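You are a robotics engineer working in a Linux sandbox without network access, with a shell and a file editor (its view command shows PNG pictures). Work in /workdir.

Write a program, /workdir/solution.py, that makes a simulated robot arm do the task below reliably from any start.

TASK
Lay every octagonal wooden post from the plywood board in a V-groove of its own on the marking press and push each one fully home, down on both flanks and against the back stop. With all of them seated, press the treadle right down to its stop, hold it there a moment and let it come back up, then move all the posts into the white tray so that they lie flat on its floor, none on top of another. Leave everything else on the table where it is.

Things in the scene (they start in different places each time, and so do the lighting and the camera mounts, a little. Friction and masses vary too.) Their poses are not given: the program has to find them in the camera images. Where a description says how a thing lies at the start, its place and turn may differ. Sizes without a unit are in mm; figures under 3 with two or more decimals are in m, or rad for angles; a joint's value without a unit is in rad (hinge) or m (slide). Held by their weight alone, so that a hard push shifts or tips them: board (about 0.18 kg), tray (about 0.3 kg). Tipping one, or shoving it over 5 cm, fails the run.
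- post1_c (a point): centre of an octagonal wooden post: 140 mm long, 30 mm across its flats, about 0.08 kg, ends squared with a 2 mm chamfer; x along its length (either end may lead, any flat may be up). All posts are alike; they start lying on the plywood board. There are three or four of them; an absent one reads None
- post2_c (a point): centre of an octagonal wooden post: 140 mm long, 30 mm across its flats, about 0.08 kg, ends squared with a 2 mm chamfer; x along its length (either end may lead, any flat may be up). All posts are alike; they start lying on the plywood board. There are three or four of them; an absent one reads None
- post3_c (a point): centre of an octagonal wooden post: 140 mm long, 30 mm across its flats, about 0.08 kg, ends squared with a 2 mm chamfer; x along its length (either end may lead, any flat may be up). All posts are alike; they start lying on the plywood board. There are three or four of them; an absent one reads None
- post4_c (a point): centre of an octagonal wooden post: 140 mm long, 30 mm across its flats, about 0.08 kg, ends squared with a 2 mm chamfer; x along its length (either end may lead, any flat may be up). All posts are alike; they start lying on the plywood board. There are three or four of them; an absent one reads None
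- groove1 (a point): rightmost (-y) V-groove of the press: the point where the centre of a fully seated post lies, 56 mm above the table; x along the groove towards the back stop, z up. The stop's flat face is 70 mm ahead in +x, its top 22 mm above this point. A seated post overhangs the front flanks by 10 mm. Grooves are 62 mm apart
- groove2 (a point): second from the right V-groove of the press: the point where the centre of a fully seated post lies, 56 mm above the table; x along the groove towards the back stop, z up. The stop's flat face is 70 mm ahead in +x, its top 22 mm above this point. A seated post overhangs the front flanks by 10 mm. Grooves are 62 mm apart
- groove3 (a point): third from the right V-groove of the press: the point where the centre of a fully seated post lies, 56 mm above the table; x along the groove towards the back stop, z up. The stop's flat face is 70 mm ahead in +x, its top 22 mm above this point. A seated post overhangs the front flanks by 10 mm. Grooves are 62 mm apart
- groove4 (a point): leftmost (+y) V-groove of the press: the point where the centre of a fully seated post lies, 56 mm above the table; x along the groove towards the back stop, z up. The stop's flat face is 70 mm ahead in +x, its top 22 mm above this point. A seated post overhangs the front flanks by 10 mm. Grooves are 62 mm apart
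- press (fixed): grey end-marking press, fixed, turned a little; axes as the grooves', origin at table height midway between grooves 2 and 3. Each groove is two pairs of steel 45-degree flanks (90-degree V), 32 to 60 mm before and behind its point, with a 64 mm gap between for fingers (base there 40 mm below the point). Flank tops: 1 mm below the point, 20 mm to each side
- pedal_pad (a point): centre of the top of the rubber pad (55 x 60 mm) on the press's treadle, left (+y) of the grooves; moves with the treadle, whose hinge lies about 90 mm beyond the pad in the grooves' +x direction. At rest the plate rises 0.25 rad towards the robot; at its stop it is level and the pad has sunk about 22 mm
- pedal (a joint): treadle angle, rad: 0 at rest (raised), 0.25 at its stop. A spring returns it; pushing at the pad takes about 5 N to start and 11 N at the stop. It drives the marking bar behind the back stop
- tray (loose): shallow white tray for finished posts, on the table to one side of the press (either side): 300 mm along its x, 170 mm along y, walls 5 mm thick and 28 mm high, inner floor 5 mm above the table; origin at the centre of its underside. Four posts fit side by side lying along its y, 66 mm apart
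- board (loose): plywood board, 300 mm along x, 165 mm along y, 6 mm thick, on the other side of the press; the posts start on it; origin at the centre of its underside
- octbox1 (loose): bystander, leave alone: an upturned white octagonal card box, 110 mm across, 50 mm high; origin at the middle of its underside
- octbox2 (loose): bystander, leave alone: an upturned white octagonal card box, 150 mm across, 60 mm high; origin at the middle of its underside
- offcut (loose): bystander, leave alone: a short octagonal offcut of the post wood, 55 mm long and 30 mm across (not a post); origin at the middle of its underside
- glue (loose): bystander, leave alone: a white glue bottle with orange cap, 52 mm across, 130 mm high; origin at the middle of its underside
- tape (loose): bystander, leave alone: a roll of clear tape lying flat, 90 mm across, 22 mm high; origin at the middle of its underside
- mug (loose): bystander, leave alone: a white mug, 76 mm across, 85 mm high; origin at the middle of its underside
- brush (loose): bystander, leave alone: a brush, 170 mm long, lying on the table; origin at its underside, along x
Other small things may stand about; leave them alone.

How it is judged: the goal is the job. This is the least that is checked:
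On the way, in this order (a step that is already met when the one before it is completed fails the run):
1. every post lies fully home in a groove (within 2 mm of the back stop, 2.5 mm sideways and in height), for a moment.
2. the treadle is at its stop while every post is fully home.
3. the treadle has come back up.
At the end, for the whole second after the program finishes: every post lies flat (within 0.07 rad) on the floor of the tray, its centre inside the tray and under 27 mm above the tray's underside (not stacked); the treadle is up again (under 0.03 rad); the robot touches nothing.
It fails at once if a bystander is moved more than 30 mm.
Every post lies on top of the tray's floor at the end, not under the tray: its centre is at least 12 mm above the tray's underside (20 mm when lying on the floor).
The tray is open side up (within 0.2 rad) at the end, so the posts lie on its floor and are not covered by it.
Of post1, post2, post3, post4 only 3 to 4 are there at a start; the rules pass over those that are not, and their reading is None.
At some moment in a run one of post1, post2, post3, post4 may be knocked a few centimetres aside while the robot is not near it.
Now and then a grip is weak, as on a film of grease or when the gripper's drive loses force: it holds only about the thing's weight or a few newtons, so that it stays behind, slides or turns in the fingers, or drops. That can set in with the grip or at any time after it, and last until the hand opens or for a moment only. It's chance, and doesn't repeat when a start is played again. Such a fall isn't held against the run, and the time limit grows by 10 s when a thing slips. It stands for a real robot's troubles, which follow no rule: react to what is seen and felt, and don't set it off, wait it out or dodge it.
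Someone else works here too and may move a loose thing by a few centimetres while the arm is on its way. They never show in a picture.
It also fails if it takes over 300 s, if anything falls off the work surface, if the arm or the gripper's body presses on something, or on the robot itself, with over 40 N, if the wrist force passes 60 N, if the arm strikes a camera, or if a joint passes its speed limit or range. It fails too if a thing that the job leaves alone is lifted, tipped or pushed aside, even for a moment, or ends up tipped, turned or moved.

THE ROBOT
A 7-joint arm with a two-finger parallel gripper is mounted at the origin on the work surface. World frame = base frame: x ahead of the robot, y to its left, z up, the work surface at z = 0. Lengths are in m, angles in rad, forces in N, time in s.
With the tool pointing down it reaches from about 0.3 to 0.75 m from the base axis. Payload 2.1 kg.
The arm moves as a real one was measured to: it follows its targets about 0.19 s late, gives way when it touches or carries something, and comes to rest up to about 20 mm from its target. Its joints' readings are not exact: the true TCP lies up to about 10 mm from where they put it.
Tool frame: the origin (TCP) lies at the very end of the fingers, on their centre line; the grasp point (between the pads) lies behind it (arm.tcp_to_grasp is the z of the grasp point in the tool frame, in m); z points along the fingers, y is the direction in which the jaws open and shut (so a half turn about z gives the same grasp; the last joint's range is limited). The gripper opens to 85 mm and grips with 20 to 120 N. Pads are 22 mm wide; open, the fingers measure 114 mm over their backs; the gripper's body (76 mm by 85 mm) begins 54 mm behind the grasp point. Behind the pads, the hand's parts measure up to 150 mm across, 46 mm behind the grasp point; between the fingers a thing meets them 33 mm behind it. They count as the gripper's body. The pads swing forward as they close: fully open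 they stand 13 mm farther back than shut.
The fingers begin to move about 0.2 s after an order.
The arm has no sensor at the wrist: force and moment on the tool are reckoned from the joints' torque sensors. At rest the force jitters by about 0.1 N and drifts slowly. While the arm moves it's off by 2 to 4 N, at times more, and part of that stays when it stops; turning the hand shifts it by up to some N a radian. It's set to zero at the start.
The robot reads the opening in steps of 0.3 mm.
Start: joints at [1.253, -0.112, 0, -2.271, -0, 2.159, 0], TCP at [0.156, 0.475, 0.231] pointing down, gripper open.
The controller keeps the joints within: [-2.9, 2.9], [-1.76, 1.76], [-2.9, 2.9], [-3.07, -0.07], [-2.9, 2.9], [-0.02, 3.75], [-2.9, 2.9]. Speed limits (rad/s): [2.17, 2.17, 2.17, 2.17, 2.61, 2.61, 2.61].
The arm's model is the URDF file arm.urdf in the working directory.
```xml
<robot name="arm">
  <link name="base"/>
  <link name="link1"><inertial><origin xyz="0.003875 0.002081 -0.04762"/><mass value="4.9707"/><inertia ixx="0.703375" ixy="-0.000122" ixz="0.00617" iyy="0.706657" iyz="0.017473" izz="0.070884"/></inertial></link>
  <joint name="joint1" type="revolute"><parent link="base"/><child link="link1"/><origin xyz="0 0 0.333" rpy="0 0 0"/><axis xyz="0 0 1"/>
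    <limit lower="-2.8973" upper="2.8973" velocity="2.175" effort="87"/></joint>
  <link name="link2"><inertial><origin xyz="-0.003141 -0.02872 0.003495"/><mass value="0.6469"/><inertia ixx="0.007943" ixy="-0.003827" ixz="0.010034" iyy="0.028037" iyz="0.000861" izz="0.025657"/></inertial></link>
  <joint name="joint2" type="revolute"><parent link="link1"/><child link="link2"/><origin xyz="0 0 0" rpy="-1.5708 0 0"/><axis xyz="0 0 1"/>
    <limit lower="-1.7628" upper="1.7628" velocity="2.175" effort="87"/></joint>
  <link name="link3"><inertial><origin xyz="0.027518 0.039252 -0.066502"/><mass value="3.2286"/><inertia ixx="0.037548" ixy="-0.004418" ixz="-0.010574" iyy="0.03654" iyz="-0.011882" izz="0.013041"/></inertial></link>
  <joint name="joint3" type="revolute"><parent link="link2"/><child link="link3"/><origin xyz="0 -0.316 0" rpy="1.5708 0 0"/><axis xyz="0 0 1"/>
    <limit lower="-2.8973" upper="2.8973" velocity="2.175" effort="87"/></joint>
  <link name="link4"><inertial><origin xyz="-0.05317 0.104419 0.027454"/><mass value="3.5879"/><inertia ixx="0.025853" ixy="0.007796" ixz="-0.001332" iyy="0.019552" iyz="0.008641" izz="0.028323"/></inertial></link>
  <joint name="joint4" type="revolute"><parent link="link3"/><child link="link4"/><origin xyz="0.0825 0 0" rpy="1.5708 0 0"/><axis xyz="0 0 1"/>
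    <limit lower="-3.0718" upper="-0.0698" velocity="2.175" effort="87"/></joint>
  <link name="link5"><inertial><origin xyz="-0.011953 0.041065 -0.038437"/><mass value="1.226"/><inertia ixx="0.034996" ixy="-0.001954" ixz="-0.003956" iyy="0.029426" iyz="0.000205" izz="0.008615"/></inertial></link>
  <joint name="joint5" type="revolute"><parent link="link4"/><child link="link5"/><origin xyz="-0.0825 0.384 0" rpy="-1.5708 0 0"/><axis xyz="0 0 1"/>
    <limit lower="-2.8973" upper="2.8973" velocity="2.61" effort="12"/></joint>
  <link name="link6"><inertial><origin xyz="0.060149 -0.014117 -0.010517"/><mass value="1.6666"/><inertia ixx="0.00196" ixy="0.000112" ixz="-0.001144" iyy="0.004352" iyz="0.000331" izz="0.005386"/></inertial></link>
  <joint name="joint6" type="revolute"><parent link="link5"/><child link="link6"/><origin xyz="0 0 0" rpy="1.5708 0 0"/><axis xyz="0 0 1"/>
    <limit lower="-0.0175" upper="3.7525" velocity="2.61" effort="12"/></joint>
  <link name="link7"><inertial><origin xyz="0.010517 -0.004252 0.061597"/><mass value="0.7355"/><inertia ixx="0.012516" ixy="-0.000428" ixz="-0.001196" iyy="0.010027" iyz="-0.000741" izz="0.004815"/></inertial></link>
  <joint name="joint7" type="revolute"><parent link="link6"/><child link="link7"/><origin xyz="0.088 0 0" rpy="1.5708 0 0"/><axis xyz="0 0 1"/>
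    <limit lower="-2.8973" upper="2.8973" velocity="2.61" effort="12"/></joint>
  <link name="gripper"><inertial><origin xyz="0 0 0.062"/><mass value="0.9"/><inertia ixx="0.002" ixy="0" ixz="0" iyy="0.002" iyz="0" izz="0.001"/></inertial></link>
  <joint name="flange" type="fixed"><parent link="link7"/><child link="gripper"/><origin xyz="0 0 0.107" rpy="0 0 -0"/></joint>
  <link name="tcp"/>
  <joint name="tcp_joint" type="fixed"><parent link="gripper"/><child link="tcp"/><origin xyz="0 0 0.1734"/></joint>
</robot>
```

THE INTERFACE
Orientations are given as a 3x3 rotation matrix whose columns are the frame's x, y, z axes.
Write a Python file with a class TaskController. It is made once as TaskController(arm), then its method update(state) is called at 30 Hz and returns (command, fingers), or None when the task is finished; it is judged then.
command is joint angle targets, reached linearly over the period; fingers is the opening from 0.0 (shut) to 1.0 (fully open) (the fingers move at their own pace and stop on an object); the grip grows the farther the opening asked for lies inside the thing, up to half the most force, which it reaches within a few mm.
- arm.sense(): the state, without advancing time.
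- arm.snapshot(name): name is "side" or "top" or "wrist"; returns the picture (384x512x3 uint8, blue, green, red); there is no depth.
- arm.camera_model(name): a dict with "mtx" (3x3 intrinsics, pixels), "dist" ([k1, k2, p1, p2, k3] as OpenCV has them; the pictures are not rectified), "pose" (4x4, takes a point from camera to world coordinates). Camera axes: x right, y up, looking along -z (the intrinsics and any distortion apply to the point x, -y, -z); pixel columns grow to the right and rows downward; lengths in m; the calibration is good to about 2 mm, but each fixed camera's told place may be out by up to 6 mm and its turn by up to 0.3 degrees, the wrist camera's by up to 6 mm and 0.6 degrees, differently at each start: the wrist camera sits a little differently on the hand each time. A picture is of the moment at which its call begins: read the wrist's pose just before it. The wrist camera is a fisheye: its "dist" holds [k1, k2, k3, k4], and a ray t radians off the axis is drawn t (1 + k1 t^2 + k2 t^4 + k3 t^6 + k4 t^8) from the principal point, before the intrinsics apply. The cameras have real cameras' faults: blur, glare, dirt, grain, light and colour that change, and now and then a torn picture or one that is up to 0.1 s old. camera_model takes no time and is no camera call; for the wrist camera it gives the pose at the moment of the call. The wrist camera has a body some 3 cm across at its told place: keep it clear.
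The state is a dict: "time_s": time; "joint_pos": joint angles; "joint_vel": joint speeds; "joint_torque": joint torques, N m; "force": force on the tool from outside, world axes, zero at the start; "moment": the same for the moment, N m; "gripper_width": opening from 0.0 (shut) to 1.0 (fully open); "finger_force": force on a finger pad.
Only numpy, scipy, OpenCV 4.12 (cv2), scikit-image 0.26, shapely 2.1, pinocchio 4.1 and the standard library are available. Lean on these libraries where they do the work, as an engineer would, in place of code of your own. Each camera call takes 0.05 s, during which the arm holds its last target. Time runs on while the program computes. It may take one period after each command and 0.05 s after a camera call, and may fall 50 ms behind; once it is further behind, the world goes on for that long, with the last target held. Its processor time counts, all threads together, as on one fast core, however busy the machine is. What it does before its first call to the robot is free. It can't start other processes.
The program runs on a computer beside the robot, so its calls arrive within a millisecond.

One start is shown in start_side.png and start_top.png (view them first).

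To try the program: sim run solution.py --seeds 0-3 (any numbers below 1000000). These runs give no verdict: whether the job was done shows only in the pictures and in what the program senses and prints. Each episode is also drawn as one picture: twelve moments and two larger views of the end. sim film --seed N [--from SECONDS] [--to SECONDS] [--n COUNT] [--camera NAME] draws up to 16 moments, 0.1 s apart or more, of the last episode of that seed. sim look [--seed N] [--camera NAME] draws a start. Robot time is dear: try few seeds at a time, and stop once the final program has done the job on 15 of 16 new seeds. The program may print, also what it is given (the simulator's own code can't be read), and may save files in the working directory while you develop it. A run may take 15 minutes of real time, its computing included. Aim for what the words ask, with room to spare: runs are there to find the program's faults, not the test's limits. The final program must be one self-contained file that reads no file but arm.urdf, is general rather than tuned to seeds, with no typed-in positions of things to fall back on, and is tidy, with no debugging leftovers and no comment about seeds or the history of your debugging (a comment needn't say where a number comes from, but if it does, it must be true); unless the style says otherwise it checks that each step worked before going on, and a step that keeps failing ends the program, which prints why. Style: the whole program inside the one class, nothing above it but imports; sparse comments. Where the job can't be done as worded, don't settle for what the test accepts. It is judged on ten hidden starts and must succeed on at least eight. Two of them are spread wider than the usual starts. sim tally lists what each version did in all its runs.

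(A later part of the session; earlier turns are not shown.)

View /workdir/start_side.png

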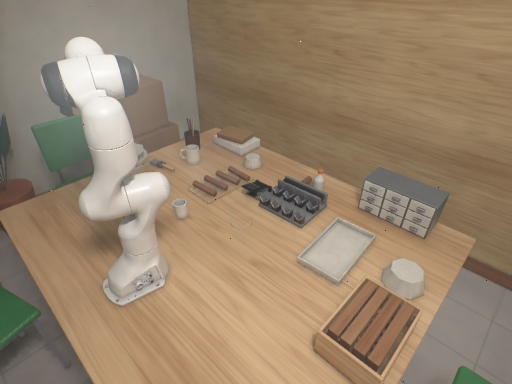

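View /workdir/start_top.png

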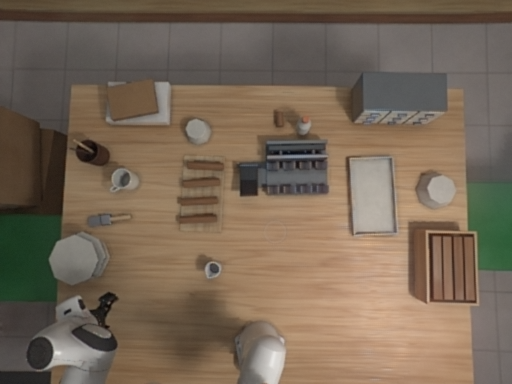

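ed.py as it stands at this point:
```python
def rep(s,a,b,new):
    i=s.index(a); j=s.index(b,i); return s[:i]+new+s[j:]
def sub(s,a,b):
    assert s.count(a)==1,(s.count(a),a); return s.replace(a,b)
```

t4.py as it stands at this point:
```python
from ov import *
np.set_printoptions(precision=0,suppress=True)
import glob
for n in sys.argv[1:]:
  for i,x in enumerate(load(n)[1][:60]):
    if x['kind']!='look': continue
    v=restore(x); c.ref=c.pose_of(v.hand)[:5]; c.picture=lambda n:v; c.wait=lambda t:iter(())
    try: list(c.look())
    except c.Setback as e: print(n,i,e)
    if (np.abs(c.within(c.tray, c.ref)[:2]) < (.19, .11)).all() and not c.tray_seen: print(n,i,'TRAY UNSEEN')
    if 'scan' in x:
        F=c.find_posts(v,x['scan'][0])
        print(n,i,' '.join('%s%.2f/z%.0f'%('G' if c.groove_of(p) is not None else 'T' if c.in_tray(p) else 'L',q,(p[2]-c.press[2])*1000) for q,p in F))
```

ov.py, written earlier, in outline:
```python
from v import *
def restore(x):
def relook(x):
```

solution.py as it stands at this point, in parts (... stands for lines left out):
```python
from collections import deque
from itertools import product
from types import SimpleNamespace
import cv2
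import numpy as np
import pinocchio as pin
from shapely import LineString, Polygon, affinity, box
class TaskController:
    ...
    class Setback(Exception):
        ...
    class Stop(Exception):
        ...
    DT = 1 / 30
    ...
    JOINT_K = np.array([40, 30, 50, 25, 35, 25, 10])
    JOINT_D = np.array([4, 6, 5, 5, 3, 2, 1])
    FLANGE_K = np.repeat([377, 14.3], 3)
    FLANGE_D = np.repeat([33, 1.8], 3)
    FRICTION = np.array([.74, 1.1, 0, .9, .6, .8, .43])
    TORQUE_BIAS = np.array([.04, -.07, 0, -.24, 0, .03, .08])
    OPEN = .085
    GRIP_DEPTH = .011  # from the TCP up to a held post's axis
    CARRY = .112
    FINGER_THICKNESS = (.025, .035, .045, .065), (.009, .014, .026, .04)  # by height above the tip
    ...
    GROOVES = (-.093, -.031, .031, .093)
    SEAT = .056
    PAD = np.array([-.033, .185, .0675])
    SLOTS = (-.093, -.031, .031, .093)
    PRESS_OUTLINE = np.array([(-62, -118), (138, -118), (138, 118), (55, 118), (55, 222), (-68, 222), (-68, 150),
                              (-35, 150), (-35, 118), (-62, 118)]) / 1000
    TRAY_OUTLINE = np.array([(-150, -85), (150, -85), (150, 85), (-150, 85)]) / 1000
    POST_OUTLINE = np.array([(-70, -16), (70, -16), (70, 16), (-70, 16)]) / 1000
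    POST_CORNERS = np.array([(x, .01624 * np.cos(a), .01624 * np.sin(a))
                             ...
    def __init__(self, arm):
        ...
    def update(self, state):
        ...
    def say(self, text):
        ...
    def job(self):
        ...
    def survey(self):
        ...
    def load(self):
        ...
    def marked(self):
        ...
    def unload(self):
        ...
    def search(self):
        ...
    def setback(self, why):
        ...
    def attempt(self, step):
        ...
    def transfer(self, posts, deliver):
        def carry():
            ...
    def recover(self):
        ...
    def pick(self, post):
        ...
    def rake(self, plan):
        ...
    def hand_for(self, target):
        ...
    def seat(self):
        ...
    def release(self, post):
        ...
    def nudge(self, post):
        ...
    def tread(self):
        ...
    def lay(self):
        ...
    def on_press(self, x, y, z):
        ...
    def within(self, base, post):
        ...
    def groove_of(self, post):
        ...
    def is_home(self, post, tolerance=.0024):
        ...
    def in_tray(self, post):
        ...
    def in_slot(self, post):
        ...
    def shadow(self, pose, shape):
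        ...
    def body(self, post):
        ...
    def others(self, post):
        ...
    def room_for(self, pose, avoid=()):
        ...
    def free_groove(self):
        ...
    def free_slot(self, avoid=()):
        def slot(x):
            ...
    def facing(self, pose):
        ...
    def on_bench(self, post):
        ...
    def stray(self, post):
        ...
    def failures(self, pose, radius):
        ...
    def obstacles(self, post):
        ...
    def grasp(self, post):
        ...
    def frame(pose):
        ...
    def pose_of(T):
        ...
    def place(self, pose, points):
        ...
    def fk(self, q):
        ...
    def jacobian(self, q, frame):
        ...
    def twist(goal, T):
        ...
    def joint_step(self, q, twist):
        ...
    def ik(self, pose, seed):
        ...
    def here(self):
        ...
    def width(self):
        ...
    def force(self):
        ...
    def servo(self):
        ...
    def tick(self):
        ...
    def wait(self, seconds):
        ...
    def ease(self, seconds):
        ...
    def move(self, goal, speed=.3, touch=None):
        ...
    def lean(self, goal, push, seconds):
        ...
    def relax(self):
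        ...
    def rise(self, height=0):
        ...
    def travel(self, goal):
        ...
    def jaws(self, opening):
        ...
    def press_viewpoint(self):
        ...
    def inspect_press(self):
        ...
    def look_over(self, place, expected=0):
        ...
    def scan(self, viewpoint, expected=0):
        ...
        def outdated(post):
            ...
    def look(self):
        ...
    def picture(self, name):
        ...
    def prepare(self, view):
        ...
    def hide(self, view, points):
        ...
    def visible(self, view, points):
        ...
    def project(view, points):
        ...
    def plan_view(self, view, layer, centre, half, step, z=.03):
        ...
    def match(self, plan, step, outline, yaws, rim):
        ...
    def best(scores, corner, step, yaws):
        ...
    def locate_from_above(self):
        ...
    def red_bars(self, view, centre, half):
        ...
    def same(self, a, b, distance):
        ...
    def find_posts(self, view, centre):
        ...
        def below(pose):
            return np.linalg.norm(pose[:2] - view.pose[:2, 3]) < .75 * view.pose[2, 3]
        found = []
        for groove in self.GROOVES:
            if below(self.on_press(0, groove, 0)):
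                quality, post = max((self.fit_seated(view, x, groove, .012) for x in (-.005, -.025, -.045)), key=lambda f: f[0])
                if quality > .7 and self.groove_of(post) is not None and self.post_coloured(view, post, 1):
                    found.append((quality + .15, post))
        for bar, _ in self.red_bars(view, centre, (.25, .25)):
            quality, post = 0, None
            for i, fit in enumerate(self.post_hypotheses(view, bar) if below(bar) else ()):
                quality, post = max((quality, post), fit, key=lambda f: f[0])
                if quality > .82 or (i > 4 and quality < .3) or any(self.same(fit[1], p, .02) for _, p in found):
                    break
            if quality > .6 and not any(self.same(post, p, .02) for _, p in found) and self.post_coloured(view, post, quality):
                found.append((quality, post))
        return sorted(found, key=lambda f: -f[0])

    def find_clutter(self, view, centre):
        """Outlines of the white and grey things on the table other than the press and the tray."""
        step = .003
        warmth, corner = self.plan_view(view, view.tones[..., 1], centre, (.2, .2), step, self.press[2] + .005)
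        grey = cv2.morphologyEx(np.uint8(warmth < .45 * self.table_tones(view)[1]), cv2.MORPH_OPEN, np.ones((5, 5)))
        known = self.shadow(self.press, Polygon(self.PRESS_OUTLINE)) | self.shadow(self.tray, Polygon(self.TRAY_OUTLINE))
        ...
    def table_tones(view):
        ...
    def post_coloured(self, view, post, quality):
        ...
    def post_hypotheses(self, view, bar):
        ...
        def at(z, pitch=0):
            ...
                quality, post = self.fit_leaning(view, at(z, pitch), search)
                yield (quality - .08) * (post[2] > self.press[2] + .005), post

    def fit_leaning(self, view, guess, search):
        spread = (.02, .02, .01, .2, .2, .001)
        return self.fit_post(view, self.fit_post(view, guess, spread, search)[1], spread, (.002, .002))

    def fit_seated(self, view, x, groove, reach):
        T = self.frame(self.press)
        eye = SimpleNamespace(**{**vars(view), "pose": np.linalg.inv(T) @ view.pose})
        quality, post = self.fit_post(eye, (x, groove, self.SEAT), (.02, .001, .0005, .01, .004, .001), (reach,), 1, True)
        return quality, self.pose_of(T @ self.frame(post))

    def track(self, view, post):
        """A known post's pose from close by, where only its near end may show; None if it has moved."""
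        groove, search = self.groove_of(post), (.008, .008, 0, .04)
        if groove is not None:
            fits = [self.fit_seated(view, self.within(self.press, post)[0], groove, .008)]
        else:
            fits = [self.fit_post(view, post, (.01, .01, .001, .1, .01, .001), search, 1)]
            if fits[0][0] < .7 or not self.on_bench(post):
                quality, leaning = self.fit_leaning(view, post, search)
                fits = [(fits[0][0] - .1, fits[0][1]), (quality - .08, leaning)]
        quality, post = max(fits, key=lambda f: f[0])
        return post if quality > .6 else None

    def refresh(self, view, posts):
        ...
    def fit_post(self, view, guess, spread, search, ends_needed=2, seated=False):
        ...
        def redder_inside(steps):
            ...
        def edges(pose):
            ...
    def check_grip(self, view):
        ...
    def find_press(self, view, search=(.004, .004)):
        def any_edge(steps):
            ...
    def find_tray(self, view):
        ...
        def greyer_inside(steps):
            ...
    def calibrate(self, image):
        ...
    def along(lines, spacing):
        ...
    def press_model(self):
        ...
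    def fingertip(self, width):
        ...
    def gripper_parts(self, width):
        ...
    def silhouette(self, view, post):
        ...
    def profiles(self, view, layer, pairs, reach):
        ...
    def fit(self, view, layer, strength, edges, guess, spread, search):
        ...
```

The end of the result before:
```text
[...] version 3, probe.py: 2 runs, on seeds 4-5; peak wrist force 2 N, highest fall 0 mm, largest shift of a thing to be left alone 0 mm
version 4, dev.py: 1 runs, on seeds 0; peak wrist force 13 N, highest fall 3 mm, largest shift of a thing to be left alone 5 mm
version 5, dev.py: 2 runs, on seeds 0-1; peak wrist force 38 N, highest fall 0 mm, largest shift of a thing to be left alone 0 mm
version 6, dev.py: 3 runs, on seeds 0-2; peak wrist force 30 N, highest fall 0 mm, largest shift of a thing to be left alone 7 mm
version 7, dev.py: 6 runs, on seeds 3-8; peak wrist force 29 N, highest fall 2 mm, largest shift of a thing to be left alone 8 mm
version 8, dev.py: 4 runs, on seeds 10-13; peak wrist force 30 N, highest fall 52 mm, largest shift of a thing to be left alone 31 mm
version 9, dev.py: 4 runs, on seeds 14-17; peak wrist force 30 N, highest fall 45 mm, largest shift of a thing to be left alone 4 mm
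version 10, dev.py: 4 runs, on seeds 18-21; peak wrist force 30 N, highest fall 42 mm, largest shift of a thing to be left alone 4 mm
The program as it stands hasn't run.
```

```bash
cd /workdir && cp solution.py bak1.py && python3 - <<'E'
from ed import *
s=open('solution.py').read()
s=sub(s,"""                found.append((quality, post))
        return sorted(found""","""                found.append((quality, post))
        for _, known in found:  # posts that touch show as one bar
            for side in (-.031, .031) if self.on_bench(known) else ():
                guess = self.pose_of(self.frame(known) @ self.frame((0, side, 0)))
                if not any(self.same(guess, p, .028) for _, p in found) and self.post_coloured(view, guess, .8):
                    quality, post = self.fit_post(view, guess, (.04, .01, .001, .1, .005, .001), (.02, .02, 0, .1))
                    if quality > .6 and not any(self.same(post, p, .025) for _, p in found) and self.post_coloured(view, post, quality):
                        found.append((quality, post))
        return sorted(found""")
open('solution.py','w').write(s)
E
cat v.py; for k in 0 1 2 3; do echo i_$k; head -30 d/i_$k.txt | cut -c1-150; done
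```

```bash
cd /workdir && python3 t4.py i_0 i_1 i_2 i_3 h_0 h_1 h_2 h_3 > new.out; cp solution.py cur.py; cp bak1.py solution.py; python3 t4.py i_0 i_1 i_2 i_3 h_0 h_1 h_2 h_3 > old.out; cp cur.py solution.py; diff old.out new.out; grep i_0 new.out
```

```text
from u import *
from types import SimpleNamespace as NS
import importlib,sys
def mk(mod='core'):
    C=importlib.import_module(mod).TaskController
    class A:
        def sense(s): return dict(joint_pos=np.array([1.253,-.1087,0,-2.27,0,2.159,0]),force=np.zeros(3),time_s=0)
        def camera_model(s,n): return dict(pose=np.eye(4))
    class D(C):
        def job(s): yield
    return D(A())
def views(n,name='wrist'): return [NS(**x) for x in load(n)[1] if x['name']==name]
def draw(c,v,P,box,z,col=(0,255,0),im=None,r=1):
    x0,x1,y0,y1=box
    if im is None: im=cv2.resize((255*(v.image[y0:y1,x0:x1]/255.)**.8).astype('u1'),None,fx=z,fy=z,interpolation=cv2.INTER_CUBIC)
    for p in c.project(v,P.reshape(-1,3)): cv2.circle(im,tuple(np.int32(((p-[x0,y0]+.5)*z-.5)*8)),r*8,col,-1,cv2.LINE_AA,3)
    return im
def sheet(ims,n,f='m.png'):
    ims=list(ims)
    while len(ims)%n: ims.append(ims[0]*0)
    cv2.imwrite(f,np.vstack([np.hstack(ims[i:i+n]) for i in range(0,len(ims),n)]))
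i_0
  3.1 mount [-1.6  1.6  6.3]
  5.6 look#3 at [  503.5  -346.5   170.  -1570.8     0. ] press [560.6 -45.2   1.8 -62.8  -0.4  -0.5] tray [540. 335.   0. -60.] False grip  known 0
  5.6       loose [ 575.4 -315.    22.6 1441.7    0.3] q 1.00
  5.6       loose [ 504.8 -306.2   22.7 1444.4    0.1] q 1.00
  5.6       loose [ 430.7 -309.2   22.6 1566.5    0.1] q 1.00
  5.6       loose [ 645.3 -310.7   22.6 1545.7    0.3] q 1.00
  5.6 SAY 4 posts found
 16.7 SAY TEST pushed together
 18.6 look#4 at [  575.4  -315.     58.6 -1699.9     0. ] press [560.6 -45.2   1.8 -62.8  -0.4  -0.5] tray [540. 335.   0. -60.] False grip  known 4
 18.6       loose [ 567.1 -310.9   22.4 1451.     3.6]
 19.1 rake [  567.1  -310.9    11.4 -1690.6    -0. ] -0.009404532895386983 -1
 22.9 SAY a post had to be moved to make room for the fingers
 24.7 look#5 at [  535.5  -358.    170.  -1570.8     0. ] press [560.6 -45.2   1.8 -62.8  -0.4  -0.5] tray [540. 335.   0. -60.] False grip  known 4
 24.7       loose [ 601.3 -306.1   23.  1451.4    0.2] q 1.00
 24.7       loose [ 556.6 -311.7   23.9 1452.     0.2] q 1.00
 24.7       loose [ 508.9 -324.5   22.9 1518.6    0.3] q 1.00
 27.1 look#6 at [  504.6  -324.3    58.9 -1623.      0. ] press [560.6 -45.2   1.8 -62.8  -0.4  -0.5] tray [540. 335.   0. -60.] False grip  known 3
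 27.1       loose [ 600.6 -305.7   22.9 1456.4    1.4]
 27.1       loose [ 556.7 -311.8   23.2 1457.2    1.7]
 27.1       loose [ 507.7 -325.    22.5 1512.7   -1. ]
 28.2 SAY the fingers met something on the way down
 30.0 look#7 at [  506.2  -363.3   170.  -1570.8     0. ] press [560.6 -45.2   1.8 -62.8  -0.4  -0.5] tray [540. 335.   0. -60.] False grip  known 3
 30.0       loose [ 601.2 -307.3   23.1 1452.3    0.2] q 1.00
 30.0       loose [ 557.1 -313.1   23.3 1452.8    0.2] q 1.00
 30.0       loose [ 510.9 -326.    23.1 1516.     0.1] q 1.00
 32.3 look#8 at [  556.7  -313.1    59.3 -1688.8     0. ] press [560.6 -45.2   1.8 -62.8  -0.4  -0.5] tray [540. 335.   0. -60.] False grip  known 3
 32.3       loose [ 600.  -303.8   22.5 1451.3    2.3]
 32.3       loose [ 509.6 -324.4   22.8 1510.7    1.1]
 32.3       loose [ 555.  -310.1   23.7 1455.1    2.3]
 39.1 look#10 at [548.8  49.1  97.9 -64.2   0. ] press [557.9 -46.2   3.1 -62.6  -2.8  -0.4] tray [540. 335.   0. -60.] False grip [11.4 -0.4  9.9 -0.
i_1
  3.0 mount [ 0.6 -2.4  2.1]
  5.5 look#3 at [  470.5  -380.    170.  -1570.8     0. ] press [ 496.3  -66.2    1.3 -170.8    1.9   -0.6] tray [430. 310.   0.   0.] False grip  kno
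  5.5       loose [ 395.2 -345.4   22.3 1444.4    0.2] q 1.00
  5.5       loose [ 462.3 -345.3   22.7 1589.9    0.2] q 1.00
  5.5       loose [ 539.1 -354.1   22.2 1510.     0.3] q 1.00
  5.5 SAY 3 posts found
 15.9 SAY TEST pushed together
 18.1 look#4 at [  395.2  -345.4    58.3 -1697.2     0. ] press [ 496.3  -66.2    1.3 -170.8    1.9   -0.6] tray [430. 310.   0.   0.] False grip  kno
 18.1       loose [ 454.9 -345.9   22.5 1494.1    0.7]
 18.1 SAY the post is not where it was
 19.9 look#5 at [  395.2  -395.4   170.  -1570.8     0. ] press [ 496.3  -66.2    1.3 -170.8    1.9   -0.6] tray [430. 310.   0.   0.] False grip  kno
 19.9       loose [ 484.7 -356.5   22.4 1490.8    0.2] q 0.98
 19.9       loose [ 425.1 -345.1   23.1 1492.7    0.1] q 0.97
 22.5 look#6 at [  485.1  -356.5    58.4 -1650.8     0. ] press [ 496.3  -66.2    1.3 -170.8    1.9   -0.6] tray [430. 310.   0.   0.] False grip  kno
 22.5       loose [ 424.2 -341.3   23.2 1492.9    0.8]
 22.5       loose [ 482.9 -353.    22.3 1493.2    1.4]
 23.6 SAY the fingers met something on the way down
 25.4 look#7 at [  484.2  -391.2   170.  -1570.8     0. ] press [ 496.3  -66.2    1.3 -170.8    1.9   -0.6] tray [430. 310.   0.   0.] False grip  kno
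 25.4       loose [ 424.7 -341.9   22.3 1484.2   -0.1] q 1.00
 25.4       loose [ 485.7 -353.6   23.2 1488.8    0.2] q 1.00
 28.0 look#8 at [  424.6  -341.9    58.3 -1657.4     0. ] press [ 496.3  -66.2    1.3 -170.8    1.9   -0.6] tray [430. 310.   0.   0.] False grip  kno
 28.0       loose [ 484.4 -357.1   23.1 1493.3    1.1]
 28.0       loose [ 423.4 -344.3   21.9 1490.7    1.5]
 29.0 SAY the fingers met something on the way down
 30.8 look#9 at [  424.9  -382.7   170.  -1570.8     0. ] press [ 496.3  -66.2    1.3 -170.8    1.9   -0.6] tray [430. 310.   0.   0.] False grip  kno
 30.8       loose [ 424.8 -343.6   22.9 1490.9    0.3] q 1.00
 30.8       loose [ 488.3 -356.3   22.8 1486.3    0.3] q 1.00
 30.8       loose [ 459.  -347.8   23.  1487.9    0.1] q 0.97
 33.2 look#10 at [  421.   -331.3    58.9 -1650.7     0. ] press [ 496.3  -66.2    1.3 -170.8    1.9   -0.6] tray [430. 310.   0.   0.] False grip  kn
 33.2       loose [ 486.9 -359.5   22.7 1488.2    0.8]
i_2
  3.3 mount [3.4 1.  4. ]
  5.8 look#3 at [  492.5  -429.5   170.  -1570.8     0. ] press [ 537.  -126.5    1.7 -152.1    1.3    1.5] tray [470. 255.   0.   0.] False grip  kno
  5.8       loose [ 420.  -382.2   21.9 1478.2    0.2] q 1.00
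  5.8       loose [ 495.7 -398.2   23.1 1445.6    0.1] q 1.00
  5.8       loose [ 565.4 -397.2   22.4 1481.     0.3] q 1.00
  5.8 SAY 3 posts found
 16.2 SAY TEST pushed together
 18.4 look#4 at [  420.   -382.2    57.9 -1663.4     0. ] press [ 537.  -126.5    1.7 -152.1    1.3    1.5] tray [470. 255.   0.   0.] False grip  kno
 18.4       loose [ 491.1 -399.5   22.9 1473.3    0.8]
 18.4 SAY the post is not where it was
 20.3 look#5 at [  420.   -432.2   170.  -1570.8     0. ] press [ 537.  -126.5    1.7 -152.1    1.3    1.5] tray [470. 255.   0.   0.] False grip  kno
 20.3       loose [ 522.5 -396.6   22.  1469.5    0.3] q 1.00
 20.3       loose [ 462.1 -383.8   23.8 1477.8    0.2] q 1.00
 22.9 look#6 at [  522.8  -396.6    58.  -1672.1     0. ] press [ 537.  -126.5    1.7 -152.1    1.3    1.5] tray [470. 255.   0.   0.] False grip  kno
 22.9       loose [ 460.5 -380.    23.4 1468.3    2.2]
 22.9       loose [ 519.7 -392.3   22.7 1468.4    1. ]
 24.1 SAY the fingers met something on the way down
 25.8 look#7 at [  521.1  -430.6   170.  -1570.8     0. ] press [ 537.  -126.5    1.7 -152.1    1.3    1.5] tray [470. 255.   0.   0.] False grip  kno
 25.8       loose [ 461.3 -381.1   22.2 1469.     0.2] q 1.00
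 25.8       loose [ 521.2 -393.6   23.5 1470.     0.1] q 1.00
 28.3 look#8 at [  461.   -381.1    58.2 -1672.6     0. ] press [ 537.  -126.5    1.7 -152.1    1.3    1.5] tray [470. 255.   0.   0.] False grip  kno
 28.3       loose [ 520.2 -395.    23.  1468.4    2.3]
 28.3       loose [ 459.2 -381.8   21.5 1466.     0. ]
 29.5 SAY the fingers met something on the way down
 31.2 look#9 at [  463.5  -420.3   170.  -1570.8     0. ] press [ 537.  -126.5    1.7 -152.1    1.3    1.5] tray [470. 255.   0.   0.] False grip  kno
 31.2       loose [ 524.8 -395.9   22.2 1458.9    0.4] q 1.00
 31.2       loose [ 461.  -382.5   22.7 1471.2    0.3] q 1.00
 31.2       loose [ 494.3 -400.2   23.7 1449.5    0.1] q 0.94
 33.6 look#10 at [  457.5  -370.1    58.7 -1670.3     0. ] press [ 537.  -126.5    1.7 -152.1    1.3    1.5] tray [470. 255.   0.   0.] False grip  kn
 33.6       loose [ 523.3 -395.7   21.9 1457.3    1.1]
i_3
  2.9 mount [1.9 1.  5.2]
  5.5 look#3 at [  385.5  -396.    170.  -1570.8     0. ] press [479.9 -55.5   0.1 -23.1  -0.7  -2.4] tray [430. 315.   0.   0.] False grip  known 0
  5.5       loose [ 383.5 -348.2   21.1 1589.1    0.1] q 1.00
  5.5       loose [ 462.2 -341.5   20.6 1640.4    0.2] q 1.00
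  5.5       loose [ 312.7 -356.    20.5 1653.4    0.1] q 1.00
  5.5 SAY 3 posts found
 16.1 SAY TEST pushed together
 17.9 look#4 at [  383.5  -348.2    57.1 -1552.5     0. ] press [479.9 -55.5   0.1 -23.1  -0.7  -2.4] tray [430. 315.   0.   0.] False grip  known 3
 17.9       loose [ 388.9 -344.5   21.5 1647.1   -0.7]
 20.2 SAY the fingers met something on the way down
 21.9 look#5 at [  393.5  -380.9   170.  -1570.8     0. ] press [479.9 -55.5   0.1 -23.1  -0.7  -2.4] tray [430. 315.   0.   0.] False grip  known 3
 21.9       loose [ 346.7 -356.    21.2 1644.8    0.4] q 1.00
 21.9       loose [ 375.8 -348.1   22.2 1650.6    0.2] q 1.00
 21.9       loose [ 406.7 -339.    21.2 1646.8    0.1] q 0.95
 24.3 look#6 at [  411.4  -338.6    57.2 -1494.8     0. ] press [479.9 -55.5   0.1 -23.1  -0.7  -2.4] tray [430. 315.   0.   0.] False grip  known 3
 24.3       loose [ 346.6 -354.9   21.2 1651.4    1.4]
 24.3       loose [ 373.7 -346.4   21.8 1645.8    2. ]
 24.3       loose [ 405.4 -336.5   21.4 1653.1   -1.1]
 24.8 rake [  406.4  -348.4    10.4 -1488.5     0. ] -0.009428954225462026 1
 28.5 SAY a post had to be moved to make room for the fingers
 30.3 look#7 at [  435.2  -393.8   170.  -1570.8     0. ] press [479.9 -55.5   0.1 -23.1  -0.7  -2.4] tray [430. 315.   0.   0.] False grip  known 3
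 30.3       loose [ 418.7 -337.    21.6 1650.7    0.1] q 1.00
 30.3       loose [ 348.8 -354.8   22.6 1639.6   -0.1] q 1.00
 30.3       loose [ 375.6 -347.    22.2 1647.6    0.2] q 1.00
 32.9 look#8 at [  423.2  -336.7    57.6 -1490.9     0. ] press [479.9 -55.5   0.1 -23.1  -0.7  -2.4] tray [430. 315.   0.   0.] False grip  known 3
 32.9       loose [ 346.6 -354.6   22.2 1646.3    1.6]
 32.9       loose [ 373.8 -346.2   21.9 1645.7    1.5]
 32.9       loose [ 418.2 -335.3   21.3 1651.9    1.6]
 39.8 look#10 at [488.7  38.4  96.2 -30.8   0. ] press [477.  -55.1   1.8 -23.6  -4.8  -3. ] tray [430. 315.   0.   0.] False grip [-12.7  -1.    9.3 
 46.9 look#11 at [  341.9  -355.     58.2 -1495.3     0. ] press [477.  -55.1   1.8 -23.6  -4.8  -3. ] tray [430. 315.   0.   0.] False grip  known 3
```

```text
29c29
< i_2 5 L1.00/z20 L1.00/z22
---
> i_2 5 L1.00/z20 L1.00/z22 L0.99/z21
52c52
< h_0 5 L1.00/z21 L0.63/z42
---
> h_0 5 L1.00/z21 L0.95/z21 L0.63/z42
54c54
< h_0 9 L1.00/z23 L1.00/z21
---
> h_0 9 L1.00/z23 L1.00/z21 L0.95/z23
i_0 3 L1.00/z21 L1.00/z21 L1.00/z21 L1.00/z21
i_0 5 L1.00/z21 L1.00/z22 L1.00/z21
i_0 7 L1.00/z21 L1.00/z21 L1.00/z21
i_0 13 G1.15/z56 G1.15/z56
i_0 15 L1.00/z21
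i_0 17 L1.00/z21
i_0 19 L1.00/z21
i_0 21 L1.00/z21
i_0 23 L1.00/z22
i_0 25 L1.00/z21
i_0 27 L1.00/z21
i_0 29 L1.00/z21
i_0 31 L1.00/z21
i_0 33 L1.00/z21
i_0 35 L1.00/z21
```

```bash
cd /workdir && cat > t5.py <<'E'
from ov import *
np.set_printoptions(precision=2,suppress=True)
for a in sys.argv[1:]:
    n,i=a.split(':'); x=load(n)[1][int(i)]; v=restore(x); c.ref=c.pose_of(v.hand)[:5]
    F=c.find_posts(v,x['scan'][0]); print(a,[(round(q,2),p[:2]*1000) for q,p in F])
    for q,k in F:
        for side in (-.031,.031):
            g=c.pose_of(c.frame(k)@c.frame((0,side,0)))
            if any(c.same(g,p,.028) for _,p in F): continue
            qq,p=c.fit_post(v,g,(.04,.01,.001,.1,.005,.001),(.02,.02,0,.1))
            t=c.table_tones(v); ax=c.place(g,np.outer(np.linspace(-.062,.062,25),(1,0,0))); u,w=np.int32(c.project(v,ax)+.5).T
            l,wa,r=(cv2.blur(v.tones,(5,5))[w,u]-t).T
            print('  ',g[:2]*1000,c.post_coloured(v,g,.8),round(qq,2),p[:2]*1000,c.post_coloured(v,p,qq),np.percentile(r,(20,50,80)),np.percentile(l,65).round(2))
E
python3 t5.py i_0:5 i_0:7 i_0:15 i_1:5 i_1:7 i_2:7; python3 ov.py i_0 5,15
```

View /workdir/m.png

```text
i_0:5 [(np.int64(1), array([ 601.34, -306.07])), (np.int64(1), array([ 556.63, -311.74])), (np.int64(1), array([ 508.86, -324.5 ]))]
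   [ 632.12 -309.76] False 1.0 [ 601.37 -306.09] True [0.   0.01 0.01] -0.01
   [ 477.9  -322.88] False 0.67 [ 480.15 -310.04] False [0.06 0.06 0.07] 0.15
i_0:7 [(np.int64(1), array([ 601.21, -307.27])), (np.int64(1), array([ 557.06, -313.15])), (np.int64(1), array([ 510.92, -326.03]))]
   [ 632.   -310.93] False 1.0 [ 601.24 -307.27] True [0.   0.01 0.01] -0.04
   [ 479.97 -324.33] False 0.72 [ 480.45 -311.78] False [0.06 0.07 0.08] 0.11
i_0:15 [(np.int64(1), array([ 510.37, -326.19]))]
   [ 541.34 -327.55] False 0.46 [ 530.   -326.51] False [0.01 0.02 0.02] -0.11
   [ 479.4  -324.83] False 0.68 [ 481.3  -313.19] False [0.06 0.07 0.07] 0.04
i_1:5 [(np.float64(0.98), array([ 484.73, -356.52])), (np.float64(0.97), array([ 425.12, -345.06]))]
   [ 515.63 -358.99] False 0.19 [ 510.96 -384.78] False [-0.07 -0.07 -0.07] 0.24
   [ 453.83 -354.04] False 0.71 [ 447.55 -346.54] True [0.06 0.06 0.07] 0.03
   [ 456.03 -347.48] False 0.71 [ 447.53 -346.47] True [0.05 0.06 0.06] 0.04
   [ 394.22 -342.64] False 0.26 [ 402.31 -344.02] False [-0.07 -0.07 -0.06] 0.27
i_1:7 [(np.int64(1), array([ 424.68, -341.95])), (np.int64(1), array([ 485.74, -353.63]))]
   [ 455.57 -344.63] False 0.77 [ 454.06 -344.38] False [0.05 0.05 0.05] -0.02
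   [ 393.8  -339.27] False 0.46 [ 423.02 -359.84] True [-0.08 -0.07 -0.07] 0.15
   [ 516.64 -356.17] False 0.15 [ 508.55 -344.2 ] False [-0.07 -0.07 -0.07] 0.22
   [ 454.85 -351.09] False 0.73 [ 434.59 -343.04] True [0.04 0.05 0.05] 0.01
i_2:7 [(np.int64(1), array([ 461.29, -381.08])), (np.int64(1), array([ 521.24, -393.65]))]
   [ 492.13 -384.24] True 0.67 [ 497.92 -397.31] True [0.06 0.06 0.07] -0.14
   [ 430.45 -377.93] False 0.97 [ 461.21 -381.01] True [-0.09 -0.08 -0.08] 0.1
   [ 552.08 -396.77] False 1.0 [ 521.31 -393.62] True [-0.09 -0.08 -0.07] 0.13
   [ 490.4  -390.53] True 0.63 [ 497.96 -397.37] True [0.06 0.07 0.07] -0.14
```

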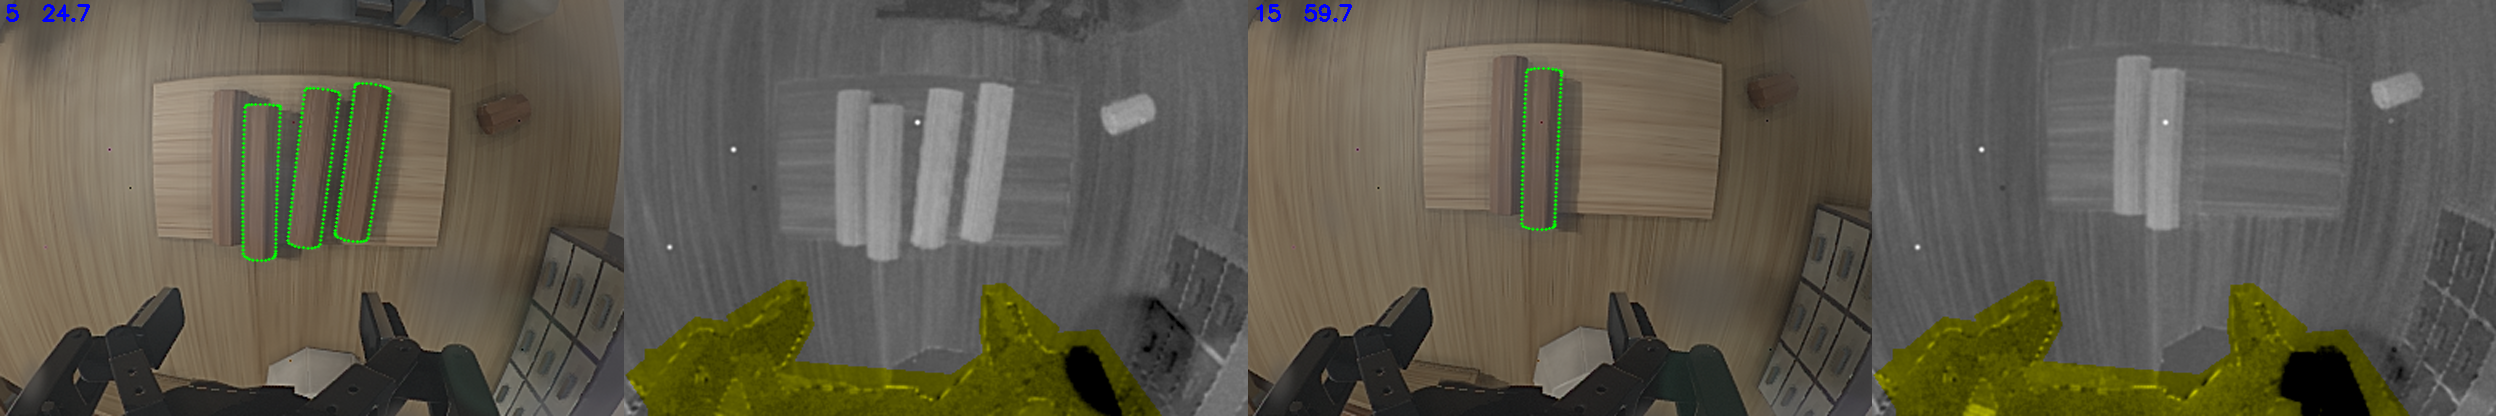

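```bash
cd /workdir && python3 - <<'E'
from ed import *
s=open('solution.py').read()
s=rep(s,"        for _, known in found:  # posts","        return sorted(found","""        for _, known in found:  # posts that touch show as one bar
            for side in (-.031, .031) if self.on_bench(known) else ():
                beside = self.pose_of(self.frame(known) @ self.frame((0, side, 0)))
                if not any(self.same(beside, p, .028) for _, p in found) and self.post_coloured(view, beside, .9):
                    quality, post = self.fit_within(known, view, (0, side, 0), (.04, .002, .001, .05, .005, .001), (.03, .003, 0, .05))
                    if quality > .55 and not any(self.same(post, p, .025) for _, p in found) and self.post_coloured(view, post, .9):
                        found.append((quality, post))
""")
s=rep(s,"    def fit_seated(","    def track(","""    def fit_within(self, base, view, *arguments):
        \"\"\"As fit_post, with the guess and the search in another thing's frame.\"\"\"
        T = self.frame(base)
        quality, post = self.fit_post(SimpleNamespace(**{**vars(view), "pose": np.linalg.inv(T) @ view.pose}), *arguments)
        return quality, self.pose_of(T @ self.frame(post))

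    def fit_seated(self, view, x, groove, reach):
        return self.fit_within(self.press, view, (x, groove, self.SEAT), (.02, .001, .0005, .01, .004, .001), (reach,), 1, True)

""")
open('solution.py','w').write(s)
E
python3 t4.py i_0 i_1 i_2 i_3 h_0 h_1 h_2 h_3 > new.out; diff old.out new.out | grep '>'; python3 t4.py f_0 f_1 f_2 f_3 f_4 f_5 g_0 g_1 g_2 g_3 > new2.out;  cp solution.py cur.py; cp bak1.py solution.py; python3 t4.py f_0 f_1 f_2 f_3 f_4 f_5 g_0 g_1 g_2 g_3 > old2.out; cp cur.py solution.py; diff old2.out new2.out
```

```text
> i_0 5 L1.00/z21 L1.00/z22 L1.00/z21 L0.67/z21
> i_0 7 L1.00/z21 L1.00/z21 L1.00/z21 L0.72/z21
> i_0 15 L1.00/z21 L0.68/z21
> i_0 17 L1.00/z21 L0.72/z21
> i_0 19 L1.00/z21 L0.67/z21
> i_0 21 L1.00/z21 L0.67/z21
> i_0 23 L1.00/z22 L0.71/z22
> i_0 25 L1.00/z21 L0.67/z21
> i_0 27 L1.00/z21 L0.73/z21
> i_0 29 L1.00/z21 L0.67/z21
> i_0 31 L1.00/z21 L0.67/z21
> i_0 33 L1.00/z21 L0.67/z21
> i_0 35 L1.00/z21 L0.67/z21
> i_1 5 L0.98/z21 L0.97/z22 L0.69/z21
> i_1 7 L1.00/z21 L1.00/z22 L0.78/z21
> i_2 5 L1.00/z20 L1.00/z22 L0.99/z21
> i_2 7 L1.00/z20 L1.00/z22 L0.81/z21
> h_0 5 L1.00/z21 L0.95/z21 L0.63/z42
> h_0 7 L1.00/z21 L1.00/z22 L0.86/z21
> h_0 9 L1.00/z23 L1.00/z21 L0.95/z23
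```

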